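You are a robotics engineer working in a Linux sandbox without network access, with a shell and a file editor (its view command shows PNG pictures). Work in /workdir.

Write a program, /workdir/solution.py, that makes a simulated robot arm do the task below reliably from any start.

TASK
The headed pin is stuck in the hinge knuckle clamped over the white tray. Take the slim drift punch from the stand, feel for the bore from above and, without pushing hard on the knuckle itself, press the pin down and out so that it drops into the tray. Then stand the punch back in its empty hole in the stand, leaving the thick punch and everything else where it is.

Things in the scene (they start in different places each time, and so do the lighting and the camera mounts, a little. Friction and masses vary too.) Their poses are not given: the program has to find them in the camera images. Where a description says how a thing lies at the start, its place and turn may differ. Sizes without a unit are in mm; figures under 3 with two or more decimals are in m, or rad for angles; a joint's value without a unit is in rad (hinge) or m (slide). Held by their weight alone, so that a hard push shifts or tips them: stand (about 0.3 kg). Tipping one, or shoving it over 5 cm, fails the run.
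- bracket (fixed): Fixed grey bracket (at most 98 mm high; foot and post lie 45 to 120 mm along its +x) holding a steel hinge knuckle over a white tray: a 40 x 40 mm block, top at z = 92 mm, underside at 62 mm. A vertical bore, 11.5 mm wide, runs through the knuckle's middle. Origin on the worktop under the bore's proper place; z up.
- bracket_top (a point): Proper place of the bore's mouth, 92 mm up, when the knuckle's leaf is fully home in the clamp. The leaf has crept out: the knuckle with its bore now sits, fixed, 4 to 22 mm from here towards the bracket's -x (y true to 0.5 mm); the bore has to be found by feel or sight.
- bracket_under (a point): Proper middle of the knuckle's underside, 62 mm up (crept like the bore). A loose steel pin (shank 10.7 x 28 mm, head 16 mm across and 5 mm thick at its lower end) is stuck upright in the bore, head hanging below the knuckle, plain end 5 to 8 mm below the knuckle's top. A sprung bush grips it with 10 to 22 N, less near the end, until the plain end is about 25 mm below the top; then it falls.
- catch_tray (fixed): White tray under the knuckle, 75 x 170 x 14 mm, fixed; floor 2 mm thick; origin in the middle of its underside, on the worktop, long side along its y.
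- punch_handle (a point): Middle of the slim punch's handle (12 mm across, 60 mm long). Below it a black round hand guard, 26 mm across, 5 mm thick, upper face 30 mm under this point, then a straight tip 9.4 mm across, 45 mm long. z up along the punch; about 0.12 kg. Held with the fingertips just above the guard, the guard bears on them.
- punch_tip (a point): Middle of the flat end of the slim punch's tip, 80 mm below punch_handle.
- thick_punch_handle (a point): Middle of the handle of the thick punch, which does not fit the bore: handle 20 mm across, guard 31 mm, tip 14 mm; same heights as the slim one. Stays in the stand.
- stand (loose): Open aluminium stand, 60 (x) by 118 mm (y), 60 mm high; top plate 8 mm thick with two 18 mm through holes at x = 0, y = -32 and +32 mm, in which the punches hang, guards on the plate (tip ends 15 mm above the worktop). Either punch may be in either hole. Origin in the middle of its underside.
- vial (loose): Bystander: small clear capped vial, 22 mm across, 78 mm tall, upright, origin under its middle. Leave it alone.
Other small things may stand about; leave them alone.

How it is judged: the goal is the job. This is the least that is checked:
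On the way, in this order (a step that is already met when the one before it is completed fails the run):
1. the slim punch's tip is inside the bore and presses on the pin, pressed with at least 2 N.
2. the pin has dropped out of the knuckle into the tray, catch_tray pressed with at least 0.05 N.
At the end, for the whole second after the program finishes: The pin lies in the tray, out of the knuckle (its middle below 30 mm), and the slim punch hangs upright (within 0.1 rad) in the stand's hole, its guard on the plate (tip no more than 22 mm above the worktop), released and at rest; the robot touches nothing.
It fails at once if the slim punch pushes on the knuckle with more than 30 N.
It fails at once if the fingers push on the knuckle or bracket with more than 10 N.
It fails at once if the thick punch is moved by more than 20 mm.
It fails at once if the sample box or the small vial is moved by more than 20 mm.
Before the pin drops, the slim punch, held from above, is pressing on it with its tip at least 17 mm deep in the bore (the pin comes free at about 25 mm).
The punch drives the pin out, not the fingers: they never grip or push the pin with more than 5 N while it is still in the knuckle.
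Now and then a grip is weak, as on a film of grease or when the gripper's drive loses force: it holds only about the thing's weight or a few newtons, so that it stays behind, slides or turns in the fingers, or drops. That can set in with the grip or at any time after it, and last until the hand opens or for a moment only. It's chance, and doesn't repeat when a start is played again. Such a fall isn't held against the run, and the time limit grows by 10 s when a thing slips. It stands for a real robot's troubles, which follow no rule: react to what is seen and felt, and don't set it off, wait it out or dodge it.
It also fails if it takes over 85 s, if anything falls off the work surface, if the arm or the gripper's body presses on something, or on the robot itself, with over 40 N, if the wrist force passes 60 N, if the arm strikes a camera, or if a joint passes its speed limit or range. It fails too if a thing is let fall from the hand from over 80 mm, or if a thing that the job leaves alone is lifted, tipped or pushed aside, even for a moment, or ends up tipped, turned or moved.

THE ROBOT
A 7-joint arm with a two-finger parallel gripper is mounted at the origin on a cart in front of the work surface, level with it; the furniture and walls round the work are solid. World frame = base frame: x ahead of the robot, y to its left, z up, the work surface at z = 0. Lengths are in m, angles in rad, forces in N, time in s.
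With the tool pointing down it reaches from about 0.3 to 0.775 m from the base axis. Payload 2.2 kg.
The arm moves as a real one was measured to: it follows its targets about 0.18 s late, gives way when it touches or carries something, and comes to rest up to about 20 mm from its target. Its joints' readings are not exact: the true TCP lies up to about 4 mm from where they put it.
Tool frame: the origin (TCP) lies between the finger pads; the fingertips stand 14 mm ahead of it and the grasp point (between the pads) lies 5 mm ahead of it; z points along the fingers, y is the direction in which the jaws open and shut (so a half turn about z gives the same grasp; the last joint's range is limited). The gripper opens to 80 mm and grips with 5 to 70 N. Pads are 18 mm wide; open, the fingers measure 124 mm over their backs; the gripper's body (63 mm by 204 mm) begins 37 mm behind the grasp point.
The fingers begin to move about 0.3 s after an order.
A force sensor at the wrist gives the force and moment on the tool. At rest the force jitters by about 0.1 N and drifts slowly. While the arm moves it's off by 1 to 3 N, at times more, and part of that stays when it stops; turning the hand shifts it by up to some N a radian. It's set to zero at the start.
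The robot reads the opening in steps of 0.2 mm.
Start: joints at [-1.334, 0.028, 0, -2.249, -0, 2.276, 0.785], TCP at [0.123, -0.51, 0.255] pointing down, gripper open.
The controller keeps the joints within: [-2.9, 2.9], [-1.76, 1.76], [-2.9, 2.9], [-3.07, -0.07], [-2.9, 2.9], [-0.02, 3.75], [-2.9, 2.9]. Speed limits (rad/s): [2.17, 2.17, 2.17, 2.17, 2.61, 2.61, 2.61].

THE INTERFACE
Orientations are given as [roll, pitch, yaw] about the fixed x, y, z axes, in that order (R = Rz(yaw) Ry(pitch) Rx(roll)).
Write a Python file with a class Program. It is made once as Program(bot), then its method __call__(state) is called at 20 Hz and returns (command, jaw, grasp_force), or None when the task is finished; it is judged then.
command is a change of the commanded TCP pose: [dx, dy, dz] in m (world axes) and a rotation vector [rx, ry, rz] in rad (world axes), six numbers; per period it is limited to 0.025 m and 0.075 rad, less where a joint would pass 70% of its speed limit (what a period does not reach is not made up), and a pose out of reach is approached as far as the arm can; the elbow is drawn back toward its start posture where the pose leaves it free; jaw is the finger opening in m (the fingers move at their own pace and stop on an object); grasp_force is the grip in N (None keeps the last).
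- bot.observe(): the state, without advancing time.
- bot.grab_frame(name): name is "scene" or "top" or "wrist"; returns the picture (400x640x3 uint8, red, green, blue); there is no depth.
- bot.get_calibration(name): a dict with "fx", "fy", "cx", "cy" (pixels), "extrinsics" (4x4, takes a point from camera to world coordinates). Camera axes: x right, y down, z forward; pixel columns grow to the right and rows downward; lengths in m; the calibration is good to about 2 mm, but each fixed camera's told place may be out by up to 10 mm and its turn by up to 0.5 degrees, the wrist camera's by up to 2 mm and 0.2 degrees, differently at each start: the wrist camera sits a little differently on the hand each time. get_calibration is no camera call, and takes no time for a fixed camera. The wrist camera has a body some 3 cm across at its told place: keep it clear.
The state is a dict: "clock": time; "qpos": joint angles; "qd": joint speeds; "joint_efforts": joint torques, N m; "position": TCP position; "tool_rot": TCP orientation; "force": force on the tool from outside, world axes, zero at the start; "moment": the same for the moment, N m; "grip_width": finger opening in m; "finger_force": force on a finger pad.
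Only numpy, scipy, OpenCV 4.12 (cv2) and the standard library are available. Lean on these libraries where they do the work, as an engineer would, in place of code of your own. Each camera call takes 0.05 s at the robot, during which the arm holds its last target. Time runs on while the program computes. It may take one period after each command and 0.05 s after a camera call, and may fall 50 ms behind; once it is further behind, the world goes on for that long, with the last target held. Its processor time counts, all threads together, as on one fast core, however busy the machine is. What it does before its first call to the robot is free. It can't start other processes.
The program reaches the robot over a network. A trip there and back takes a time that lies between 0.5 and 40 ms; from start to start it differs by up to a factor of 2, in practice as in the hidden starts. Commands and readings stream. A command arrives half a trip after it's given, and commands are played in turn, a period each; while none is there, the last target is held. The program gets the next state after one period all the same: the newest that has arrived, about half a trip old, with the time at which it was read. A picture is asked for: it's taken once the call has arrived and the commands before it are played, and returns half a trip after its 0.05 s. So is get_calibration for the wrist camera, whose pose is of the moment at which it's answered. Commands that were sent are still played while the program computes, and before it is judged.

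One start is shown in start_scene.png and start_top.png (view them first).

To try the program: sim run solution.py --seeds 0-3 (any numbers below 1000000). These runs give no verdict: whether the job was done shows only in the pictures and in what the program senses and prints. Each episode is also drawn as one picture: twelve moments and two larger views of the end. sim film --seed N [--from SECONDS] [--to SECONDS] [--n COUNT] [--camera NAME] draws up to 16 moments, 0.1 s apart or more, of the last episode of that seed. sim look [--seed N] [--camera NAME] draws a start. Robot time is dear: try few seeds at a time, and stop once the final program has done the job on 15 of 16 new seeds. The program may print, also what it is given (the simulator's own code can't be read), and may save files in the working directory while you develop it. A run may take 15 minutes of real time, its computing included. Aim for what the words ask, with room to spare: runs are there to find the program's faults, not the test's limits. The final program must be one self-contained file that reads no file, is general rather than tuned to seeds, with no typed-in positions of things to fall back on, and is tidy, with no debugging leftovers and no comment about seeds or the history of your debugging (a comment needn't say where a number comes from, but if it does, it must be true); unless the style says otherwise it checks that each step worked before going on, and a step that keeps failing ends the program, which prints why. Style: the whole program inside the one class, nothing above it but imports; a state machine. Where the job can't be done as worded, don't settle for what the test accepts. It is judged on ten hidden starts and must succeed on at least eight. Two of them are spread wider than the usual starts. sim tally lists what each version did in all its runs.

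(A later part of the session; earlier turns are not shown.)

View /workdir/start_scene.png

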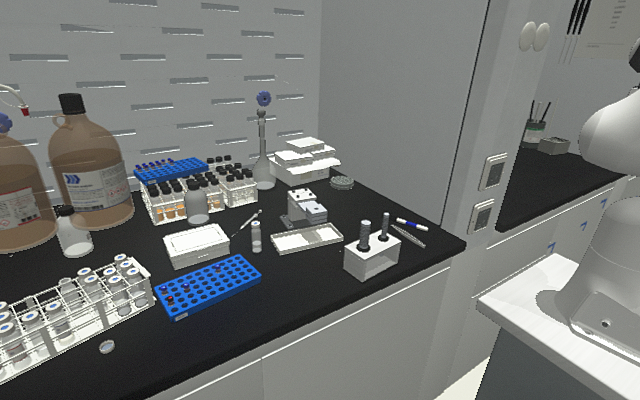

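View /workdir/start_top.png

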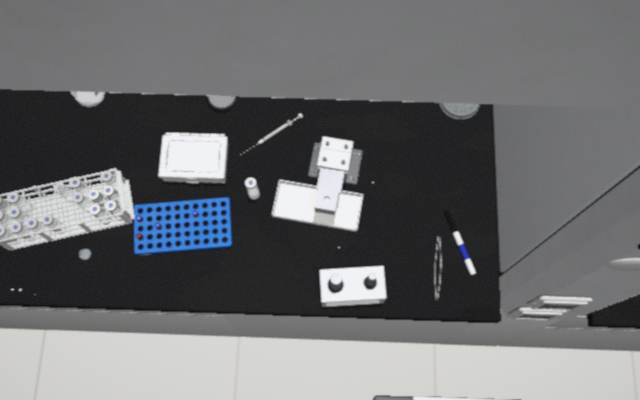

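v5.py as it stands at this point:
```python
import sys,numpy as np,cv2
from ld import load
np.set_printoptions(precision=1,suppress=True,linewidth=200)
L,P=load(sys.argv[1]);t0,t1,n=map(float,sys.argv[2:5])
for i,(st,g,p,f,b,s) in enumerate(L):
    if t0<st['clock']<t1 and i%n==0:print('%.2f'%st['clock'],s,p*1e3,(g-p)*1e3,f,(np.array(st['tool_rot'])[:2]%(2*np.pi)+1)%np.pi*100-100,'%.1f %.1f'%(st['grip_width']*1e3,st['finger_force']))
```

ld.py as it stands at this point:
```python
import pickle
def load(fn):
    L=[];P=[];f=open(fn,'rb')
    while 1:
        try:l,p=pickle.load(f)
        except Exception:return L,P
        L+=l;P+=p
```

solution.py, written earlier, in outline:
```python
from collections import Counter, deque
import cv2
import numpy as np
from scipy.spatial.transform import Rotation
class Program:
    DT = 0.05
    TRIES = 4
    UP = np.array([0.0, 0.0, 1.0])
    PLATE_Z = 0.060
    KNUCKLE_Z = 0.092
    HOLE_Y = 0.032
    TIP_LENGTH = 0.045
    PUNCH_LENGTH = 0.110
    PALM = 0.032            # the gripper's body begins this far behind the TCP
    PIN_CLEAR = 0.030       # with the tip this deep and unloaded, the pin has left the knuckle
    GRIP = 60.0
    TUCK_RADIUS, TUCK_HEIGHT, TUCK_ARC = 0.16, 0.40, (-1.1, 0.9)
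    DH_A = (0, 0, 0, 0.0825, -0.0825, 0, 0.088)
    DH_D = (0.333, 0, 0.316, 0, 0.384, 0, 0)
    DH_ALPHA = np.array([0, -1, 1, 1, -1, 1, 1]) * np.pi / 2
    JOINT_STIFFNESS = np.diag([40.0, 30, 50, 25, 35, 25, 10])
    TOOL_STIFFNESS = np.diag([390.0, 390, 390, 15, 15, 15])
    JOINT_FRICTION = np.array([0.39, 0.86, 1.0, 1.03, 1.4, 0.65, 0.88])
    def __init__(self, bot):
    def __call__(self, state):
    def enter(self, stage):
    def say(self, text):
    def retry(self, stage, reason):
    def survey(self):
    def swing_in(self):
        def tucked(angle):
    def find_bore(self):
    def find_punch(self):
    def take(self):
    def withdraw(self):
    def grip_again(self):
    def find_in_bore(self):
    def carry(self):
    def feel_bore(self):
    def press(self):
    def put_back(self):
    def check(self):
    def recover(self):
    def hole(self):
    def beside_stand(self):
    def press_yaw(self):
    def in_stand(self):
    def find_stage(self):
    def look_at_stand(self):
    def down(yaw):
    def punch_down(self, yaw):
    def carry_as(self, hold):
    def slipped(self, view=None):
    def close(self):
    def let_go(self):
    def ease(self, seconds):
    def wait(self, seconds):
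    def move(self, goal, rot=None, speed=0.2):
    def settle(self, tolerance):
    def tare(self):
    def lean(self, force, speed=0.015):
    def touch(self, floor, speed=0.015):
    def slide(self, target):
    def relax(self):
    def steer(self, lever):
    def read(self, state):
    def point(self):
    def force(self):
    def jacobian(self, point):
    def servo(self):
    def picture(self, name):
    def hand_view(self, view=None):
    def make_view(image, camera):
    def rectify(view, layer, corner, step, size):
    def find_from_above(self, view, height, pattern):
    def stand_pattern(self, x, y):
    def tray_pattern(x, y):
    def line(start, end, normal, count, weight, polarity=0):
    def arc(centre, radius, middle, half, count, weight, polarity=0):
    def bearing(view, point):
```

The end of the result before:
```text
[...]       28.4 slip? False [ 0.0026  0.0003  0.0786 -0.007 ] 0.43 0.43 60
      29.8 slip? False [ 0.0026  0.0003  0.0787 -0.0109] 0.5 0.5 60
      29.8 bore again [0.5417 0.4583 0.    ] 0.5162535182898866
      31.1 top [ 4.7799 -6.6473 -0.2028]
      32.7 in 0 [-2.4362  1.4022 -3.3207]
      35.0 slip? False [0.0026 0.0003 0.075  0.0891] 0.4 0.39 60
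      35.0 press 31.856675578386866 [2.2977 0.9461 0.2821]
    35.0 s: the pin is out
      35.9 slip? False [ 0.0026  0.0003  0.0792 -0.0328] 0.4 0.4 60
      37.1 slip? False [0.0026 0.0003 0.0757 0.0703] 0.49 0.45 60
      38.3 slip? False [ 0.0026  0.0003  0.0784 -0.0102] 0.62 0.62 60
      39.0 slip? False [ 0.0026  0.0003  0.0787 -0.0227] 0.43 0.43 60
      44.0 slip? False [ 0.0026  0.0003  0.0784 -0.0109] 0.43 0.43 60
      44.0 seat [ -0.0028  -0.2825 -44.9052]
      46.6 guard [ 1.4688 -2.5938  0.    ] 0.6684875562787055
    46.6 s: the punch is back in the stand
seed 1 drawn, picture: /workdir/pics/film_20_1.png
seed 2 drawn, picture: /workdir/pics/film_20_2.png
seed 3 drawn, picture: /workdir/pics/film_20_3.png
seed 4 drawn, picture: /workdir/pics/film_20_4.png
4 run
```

```bash
cd /workdir; python3 v5.py d/b_1553.pkl 38.5 45 2; python3 v5.py d/b_1553.pkl 30.5 35 2; cat > t3.py <<'E'
import pickle,glob,numpy as np,cv2
from solution import *
from scipy.optimize import minimize
from ld import load
np.set_printoptions(precision=4,suppress=True,linewidth=200,legacy='1.25')
P=Program.__new__(Program)
def draw(view,ol,c,R,col=(255,0,0),im=None,k=2):
    if np.isscalar(R):R=Rotation.from_euler('z',R).as_matrix()
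    if im is None:im=cv2.resize(view['image'],None,fx=k,fy=k,interpolation=cv2.INTER_CUBIC)
    r=(ol[:,:3]@R.T+c-view['eye'])@view['project'].T
    for u in (r[:,:2]/r[:,2:]+.5)*k-.5:cv2.circle(im,tuple(int(round(a)) for a in u),1,col,-1)
    return im
if __name__=='__main__':
  o=[]
  for f,S,y,side in(('b_1550',[0.4083, 0.1858, 0.0613],-.247,-1),('b_1553',[0.4185, 0.3227, 0.0606],.2466,1),('b_1559',[0.4632, 0.3403, 0.0603],.255,-1)):
    L,pics=load('d/%s.pkl'%f);v=P.make_view(*pics[2][1:3]);P.stand=np.array(S);P.stand_yaw=y
    ol=np.vstack([P.stand_outline(v,{side:.0127,-side:.0152}),P.arc([0,side*.032,.065],.0059,0,3,20,1),P.arc([0,-side*.032,.065],.0098,0,3,20,1)])
    o.append(draw(v,ol,P.stand,y)[:,400:900])
  L,pics=load('d/b_1555.pkl');v=P.make_view(*pics[1][1:3]);P.bore=np.array([0.47,0.2979,0.0825]);P.bore_yaw=0.005;o.append(draw(v,P.knuckle_outline(v),P.bore,.005)[:,400:900])
  cv2.imwrite('o.png',np.hstack(o)[...,::-1])
E
python3 t3.py
```

View /workdir/o.png

```text
38.53 put_back [457.  368.5 133.5] [-27.  -10.4 -23.2] [0.8 1.6 0.1] [-0.3  7. ] 10.2 60.0
38.63 put_back [451.  364.3 127.2] [-31.9  -8.8 -25.9] [1.7 1.3 0.2] [0.2 7.3] 10.2 60.0
38.73 put_back [441.8 360.5 117.5] [-29.1  -6.5 -21.3] [ 0.1  0.6 -0.2] [0.4 7.5] 10.2 60.0
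38.83 put_back [430.2 357.6 106.6] [-18.3  -3.8 -11.6] [ 0.5  0.6 -1.6] [0.5 7.7] 10.2 60.0
39.01 put_back [414.3 354.5  94.5] [-2.4 -0.8 -2.4] [-0.3  0.9 -0.8] [0.8 7.8] 10.2 60.0
39.11 put_back [411.7 353.6  93.4] [ 0.2  0.2 -6.7] [ 0.2  0.4 -0.4] [0.8 7.7] 10.2 60.0
39.21 put_back [411.5 353.5  93. ] [  0.4   0.3 -12.6] [ 0.7  0.7 -0.2] [0.7 7.7] 10.2 60.0
39.31 put_back [411.1 353.4  91.8] [  0.9   0.4 -17.5] [ 0.5  0.4 -0.1] [0.5 7.5] 10.2 60.0
39.41 put_back [410.2 352.8  89. ] [  1.8   0.9 -18.9] [0.3 0.7 0.4] [0.3 7.4] 10.2 60.0
39.51 put_back [409.3 352.4  84.3] [  2.6   1.4 -15.8] [ 0.3  0.4 -0.2] [0.3 7.3] 10.2 60.0
39.61 put_back [409.  352.3  78.9] [  3.    1.4 -10.4] [ 0.2  0.6 -0.2] [0.5 7.3] 10.2 60.0
39.71 put_back [408.6 352.3  74.3] [ 3.4  1.5 -5.8] [ 0.8  0.4 -0.4] [0.7 7.4] 10.2 60.0
39.81 put_back [408.4 352.3  71.6] [ 3.5  1.5 -3.1] [ 0.3  0.9 -0. ] [0.8 7.4] 10.2 60.0
39.91 put_back [408.5 352.5  70.5] [ 3.4  1.3 -2. ] [ 0.1  0.9 -0.4] [0.8 7.4] 10.2 60.0
40.01 put_back [408.8 352.6  70.3] [ 3.2  1.2 -1.8] [ 0.2  0.8 -0.1] [0.7 7.3] 10.2 60.0
40.11 put_back [408.9 352.5  70.2] [ 3.   1.3 -1.7] [ 0.2  0.8 -0.3] [0.7 7.3] 10.2 60.0
40.21 put_back [409.1 352.2  70.1] [ 2.8  1.5 -1.6] [ 0.3  0.5 -0.2] [0.7 7.3] 10.2 60.0
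40.31 put_back [409.5 352.1  69.9] [ 2.4  1.6 -1.5] [ 0.5  0.8 -0.2] [0.7 7.3] 10.2 60.0
40.41 put_back [410.1 352.2  69.7] [ 1.9  1.6 -1.2] [ 0.5  0.6 -0.2] [0.7 7.4] 10.2 60.0
40.51 put_back [410.7 352.4  69.4] [ 1.3  1.4 -0.9] [ 0.1  0.6 -0.3] [0.6 7.4] 10.2 60.0
40.61 put_back [411.2 352.6  69.1] [ 0.7  1.2 -0.6] [ 0.3  0.7 -0.3] [0.6 7.4] 10.2 60.0
40.71 put_back [411.6 352.8  68.8] [ 0.3  1.  -0.3] [ 0.2  0.8 -0.1] [0.6 7.4] 10.2 60.0
40.81 put_back [412.  353.   68.5] [-0.   0.8 -1.1] [-0.1 -0.   0. ] [0.6 7.4] 10.2 60.0
40.91 put_back [412.2 353.1  68.4] [-0.3  0.7 -2.9] [ 0.1  0.  -0.1] [0.6 7.4] 10.2 60.0
41.01 put_back [413.  353.7  68.2] [-1.   0.1 -4.7] [ 0.2 -0.2  0.4] [0.3 7.3] 10.2 60.0
41.11 put_back [413.6 354.4  67. ] [-1.7 -0.6 -5.6] [ 0.1 -0.6  0.3] [0.  7.1] 10.2 60.0
41.21 put_back [413.8 354.9  65.1] [-1.9 -1.1 -5.6] [ 0.2 -0.6  0.6] [-0.1  7.1] 10.2 60.0
41.31 put_back [413.9 355.2  63. ] [-1.9 -1.4 -3.6] [-1.1 -0.7  7.8] [-0.2  7. ] 10.2 59.9
41.41 put_back [414.2 355.7  63.1] [-2.2 -2.  -4.3] [-0.2 -0.7  3.1] [-0.3  6.9] 10.2 59.9
41.59 put_back [414.2 355.7  63.1] [-2.2 -1.9  1.6] [-0.2 -0.7  3.1] [-0.3  6.9] 10.2 59.9
41.69 put_back [414.2 355.7  63.1] [-2.3 -2.   5.8] [-0.1 -0.8  2.5] [-0.3  6.9] 10.2 59.9
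41.79 put_back [414.3 355.8  63.3] [-2.3 -2.  11.2] [ 0.1 -0.4  0.4] [-0.4  6.9] 10.2 59.9
41.89 put_back [414.5 356.   64. ] [-2.6 -2.2 15.7] [-0.  -0.3 -0.3] [-0.5  6.9] 10.2 59.9
41.99 put_back [414.6 356.   66.4] [-2.7 -2.2 16.3] [ 0.   0.1 -0. ] [-0.5  6.9] 10.2 59.9
42.09 put_back [414.7 355.7  71. ] [-2.7 -1.9 12.7] [-0.1  0.   0.1] [-0.6  6.9] 10.2 59.9
42.19 put_back [414.9 355.6  76.2] [-2.9 -1.8 11.7] [ 0.4 -0.1 -0. ] [-0.7  6.9] 10.2 59.9
42.29 put_back [415.1 355.5  80.1] [-3.1 -1.7 13.1] [ 0.3 -0.4  0.7] [-0.8  6.9] 10.2 59.9
42.39 put_back [414.8 355.1  83.2] [-2.9 -1.3 12.3] [ 0.7 -0.6  0.2] [-0.8  7. ] 10.2 59.9
42.58 put_back [414.4 354.2  90.8] [-2.4 -0.4  3.1] [ 0.4 -0.3  0.5] [-0.7  7.1] 10.2 59.9
42.67 put_back [414.5 354.1  94. ] [-2.6 -0.4 -4.3] [ 0.2 -0.9  0.5] [-0.8  7.1] 10.2 59.9
42.77 put_back [414.4 354.3  94.4] [ -2.4  -0.5 -10.8] [ 0.1 -0.2 -0. ] [-0.8  7.1] 10.2 59.9
42.88 put_back [412.8 353.8  93.2] [ -0.9  -0.  -16.1] [ 0.6 -0.5  0.5] [-0.6  7.2] 10.2 59.9
42.98 put_back [410.7 353.   90.4] [  1.2   0.8 -18.6] [ 0.2 -0.5  0.6] [-0.2  7.4] 10.2 59.9
43.08 put_back [409.6 352.7  85.5] [  2.3   1.1 -16.7] [-0.1 -0.2  0.5] [-0.1  7.4] 10.2 59.9
43.17 put_back [409.3 352.4  79.4] [  2.6   1.4 -11. ] [ 0.6 -0.2  0.7] [0.1 7.5] 10.2 59.9
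43.27 put_back [409.2 351.9  73.7] [ 2.7  1.9 -5.3] [ 0.3 -0.4  0. ] [0.4 7.5] 10.2 59.9
43.38 put_back [409.  351.7  70. ] [ 3.   2.  -1.6] [ 0.8 -0.1 -0.3] [0.5 7.6] 10.2 59.9
43.48 put_back [408.9 351.8  68.5] [ 3.  2. -0.] [0.7 0.1 0.3] [0.5 7.6] 10.2 59.9
43.58 put_back [408.9 351.8  68.3] [3.  2.  0.2] [ 0.4 -0.2  0.5] [0.5 7.6] 10.2 59.9
43.67 put_back [409.3 352.1  68.6] [ 2.6  1.6 -0.2] [0.3 0.  0.4] [0.5 7.5] 10.2 59.9
43.77 put_back [409.9 352.6  69.1] [ 2.1  1.1 -0.7] [ 0.5 -0.   0.7] [0.3 7.5] 10.2 59.9
43.88 put_back [410.4 353.1  69.5] [ 1.6  0.7 -1.1] [ 0.5 -0.3  0.6] [0.2 7.4] 10.2 59.9
43.98 put_back [410.7 353.4  69.6] [ 1.2  0.4 -1.1] [ 0.4 -0.4  0.2] [0.2 7.4] 10.2 59.9
44.08 put_back [410.9 353.4  69.4] [ 1.   0.4 -0.9] [ 0.5 -0.3  0.2] [0.2 7.4] 10.2 59.9
44.17 put_back [411.1 353.2  69. ] [ 0.9  0.6 -1.5] [-0.1  0.  -0.4] [0.3 7.5] 10.2 59.9
44.27 put_back [411.3 353.1  68.7] [ 0.7  0.7 -3.2] [-0.1  0.2 -0.1] [0.3 7.5] 10.2 59.9
44.38 put_back [411.7 353.2  68.2] [ 0.2  0.6 -4.8] [-0.2  0.2  0.1] [0.2 7.4] 10.2 59.9
44.48 put_back [412.2 353.2  67. ] [-0.2  0.6 -5.5] [-0.4  0.1  0.1] [0.1 7.4] 10.2 59.9
44.58 put_back [412.4 353.3  65.1] [-0.5  0.5 -5.6] [-0.6  0.1 -0. ] [0.1 7.3] 10.2 59.9
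44.67 put_back [412.5 353.5  63. ] [-0.6  0.2 -3.6] [-1.8 -0.1  8. ] [0.  7.3] 10.2 59.9
44.77 put_back [412.8 354.4  63.1] [-0.9 -0.6 -4.6] [-0.4 -0.1  2.7] [-0.3  7.2] 10.2 59.9
44.96 put_back [412.8 354.4  63.1] [-0.9 -0.6  1.6] [-0.6  0.1  2.6] [-0.3  7.2] 10.2 59.9
30.51 feel_bore [562.  293.6  98.6] [-1.1 -0.8 -5. ] [ 0.1  0.2 -0.1] [0.2 0.6] 10.2 60.0
30.61 feel_bore [562.2 293.6  97. ] [-1.2 -0.9 -4.8] [ 0.2  0.3 -0.1] [0.2 0.6] 10.2 60.0
30.71 feel_bore [562.4 293.6  95.4] [-1.4 -0.9 -4.7] [-0.1  0.1 -0.1] [0.2 0.6] 10.2 60.0
30.81 feel_bore [562.6 293.5  93.9] [-1.6 -0.8 -4.7] [0.5 0.2 0. ] [0.1 0.5] 10.2 60.0
30.91 feel_bore [562.9 293.6  92.8] [-1.9 -0.8 -5.2] [ 0.4 -0.1  0.7] [0.1 0.5] 10.2 60.0
31.01 feel_bore [563.1 293.7  92.8] [-2.3 -0.6 -5.9] [-0.2 -0.3  2.8] [-0.   0.5] 10.2 60.0
31.11 feel_bore [563.2 293.8  92.7] [-2.6 -0.1 -5.8] [-0.2 -0.4  3.6] [-0.1  0.5] 10.2 60.0
31.21 feel_bore [563.2 293.8  92.7] [-2.9  0.5 -5.4] [ 0.2 -0.6  3.6] [-0.1  0.5] 10.2 60.0
31.31 feel_bore [563.1 293.9  92.7] [-3.2  1.  -5.2] [ 0.5 -0.6  3.6] [-0.1  0.5] 10.2 60.0
31.41 feel_bore [563.  294.1  92.7] [-3.4  1.5 -5. ] [ 0.7 -0.5  3.5] [-0.1  0.5] 10.2 60.0
31.51 feel_bore [562.8 294.5  92.7] [-3.4  1.7 -4.8] [ 0.9 -0.4  3.4] [-0.1  0.4] 10.2 60.0
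31.61 feel_bore [562.4 295.2  92.7] [-3.4  1.6 -4.6] [ 0.8 -0.4  3.3] [-0.1  0.4] 10.2 60.0
31.71 feel_bore [561.9 296.1  92.7] [-3.2  1.4 -4.3] [ 0.9 -0.3  3.6] [-0.1  0.3] 10.2 60.0
31.81 feel_bore [561.3 297.   92.7] [-2.8  1.2 -4.1] [ 1.  -0.3  3.3] [-0.1  0.3] 10.2 60.0
31.91 feel_bore [560.5 297.8  92.7] [-2.3  0.9 -4.1] [0.8 0.1 3. ] [-0.1  0.2] 10.2 60.0
32.01 feel_bore [559.7 298.6  92.7] [-1.9  0.8 -4.2] [0.7 0.1 2.9] [-0.1  0.1] 10.2 60.0
32.11 feel_bore [559.1 299.3  92.6] [-1.5  0.8 -4.3] [ 0.8 -0.4  2.7] [-0.1  0.1] 10.2 60.0
32.21 feel_bore [558.5 299.9  92.6] [-1.2  0.8 -4.3] [ 0.8 -0.   2.8] [-0.1  0. ] 10.2 60.0
32.31 feel_bore [558.  300.4  92.5] [-1.   0.9 -4.2] [1.  0.  2.9] [-0.1 -0. ] 10.2 60.0
32.41 feel_bore [556.4 300.7  91.4] [ 0.4  1.  -4.5] [0.3 0.1 0.1] [ 0.1 -0.1] 10.2 60.0
32.51 feel_bore [554.7 301.   89.8] [ 2.2  0.6 -4.4] [ 0.8 -0.1  0.3] [ 0.3 -0.2] 10.2 60.0
32.61 press [554.8 301.3  89.3] [-0.  -0.1 -7.3] [ 0.6 -0.2  0.3] [ 0.2 -0.2] 10.2 60.0
32.71 press [554.8 301.5  88.4] [-0.1 -0.3 -8.6] [0.9 0.3 0.5] [ 0.1 -0.2] 10.2 60.0
32.81 press [554.8 301.6  86.8] [-0.1 -0.4 -7.6] [ 1.1 -0.1  0.3] [-0.  -0.2] 10.2 60.0
32.91 press [554.9 301.7  86.1] [-0.2 -0.5 -9.7] [-0.1 -0.4  3.7] [-0.1 -0.2] 10.2 60.0
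33.01 press [555.  301.7  86. ] [ -0.2  -0.5 -13.2] [-0.4 -0.8  5.8] [-0.1 -0.2] 10.2 60.0
33.11 press [554.9 301.7  85.9] [ -0.2  -0.5 -16.9] [-0.3 -0.5  7.5] [-0.2 -0.2] 10.2 60.0
33.21 press [554.9 301.7  85.7] [ -0.2  -0.5 -20.5] [-0.3 -0.6  9. ] [-0.2 -0.2] 10.2 60.0
33.31 press [554.8 301.7  85.4] [ -0.1  -0.5 -23.4] [ 0.4 -0.2  9. ] [-0.2 -0.2] 10.2 60.0
33.41 press [554.7 301.6  84.7] [ -0.   -0.4 -25.3] [0.8 0.2 9. ] [-0.4 -0.2] 10.2 60.0
33.51 press [554.7 301.6  83.5] [  0.   -0.4 -25.7] [0.9 0.3 9.8] [-0.6 -0.2] 10.2 60.0
33.61 press [554.7 301.6  81.7] [  0.   -0.4 -24.4] [ 1.   0.4 10. ] [-0.6 -0.2] 10.2 60.0
33.71 press [554.6 301.6  79.7] [  0.1  -0.4 -22.3] [1.5 0.2 8.8] [-0.6 -0.2] 10.2 60.0
33.81 press [554.3 301.4  77.1] [  0.5  -0.2 -18.7] [3.2 1.1 7.3] [-0.4 -0.2] 10.2 60.0
33.91 press [553.9 301.2  75.7] [  0.8   0.  -18.5] [3.7 0.3 5.4] [-0.2 -0.2] 10.2 60.0
34.01 press [553.9 301.1  75.4] [  0.9   0.1 -21.6] [3.  0.  7.1] [-0.2 -0.2] 10.2 60.0
34.11 press [554.1 301.3  74.4] [  0.6  -0.1 -22.5] [ 1.6 -0.1  7.1] [-0.3 -0.2] 10.2 60.0
34.21 press [554.1 301.2  71.8] [  0.6  -0.  -18.7] [1.6 0.1 6.9] [-0.2 -0.2] 10.2 60.0
34.31 press [553.9 301.   68. ] [ 0.9  0.2 -8.2] [5.8 1.6 1.5] [-0.1 -0.2] 10.2 60.1
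34.41 press [553.7 300.9  64.1] [ 1.1  0.3 -4.3] [4.7 2.7 0.8] [ 0.1 -0.1] 10.2 60.0
34.51 press [553.7 300.9  63.3] [ 1.   0.3 -3.5] [ 3.3  1.6 -0.1] [ 0.1 -0.1] 10.2 60.0
34.61 press [553.7 300.9  63.3] [ 1.   0.3 -3.5] [ 2.9  1.4 -0. ] [ 0.1 -0.1] 10.2 60.0
34.71 press [553.7 301.   63.3] [ 1.   0.2 -3.5] [2.8 1.2 0.1] [ 0.1 -0.1] 10.2 60.0
34.81 withdraw [553.7 301.   63.3] [1.  0.2 0.2] [2.7 1.1 0.2] [ 0.1 -0.1] 10.2 60.0
34.99 withdraw [553.7 301.   63.3] [1.  0.2 1.8] [2.4 1.2 0.3] [ 0.1 -0.1] 10.2 60.0
```

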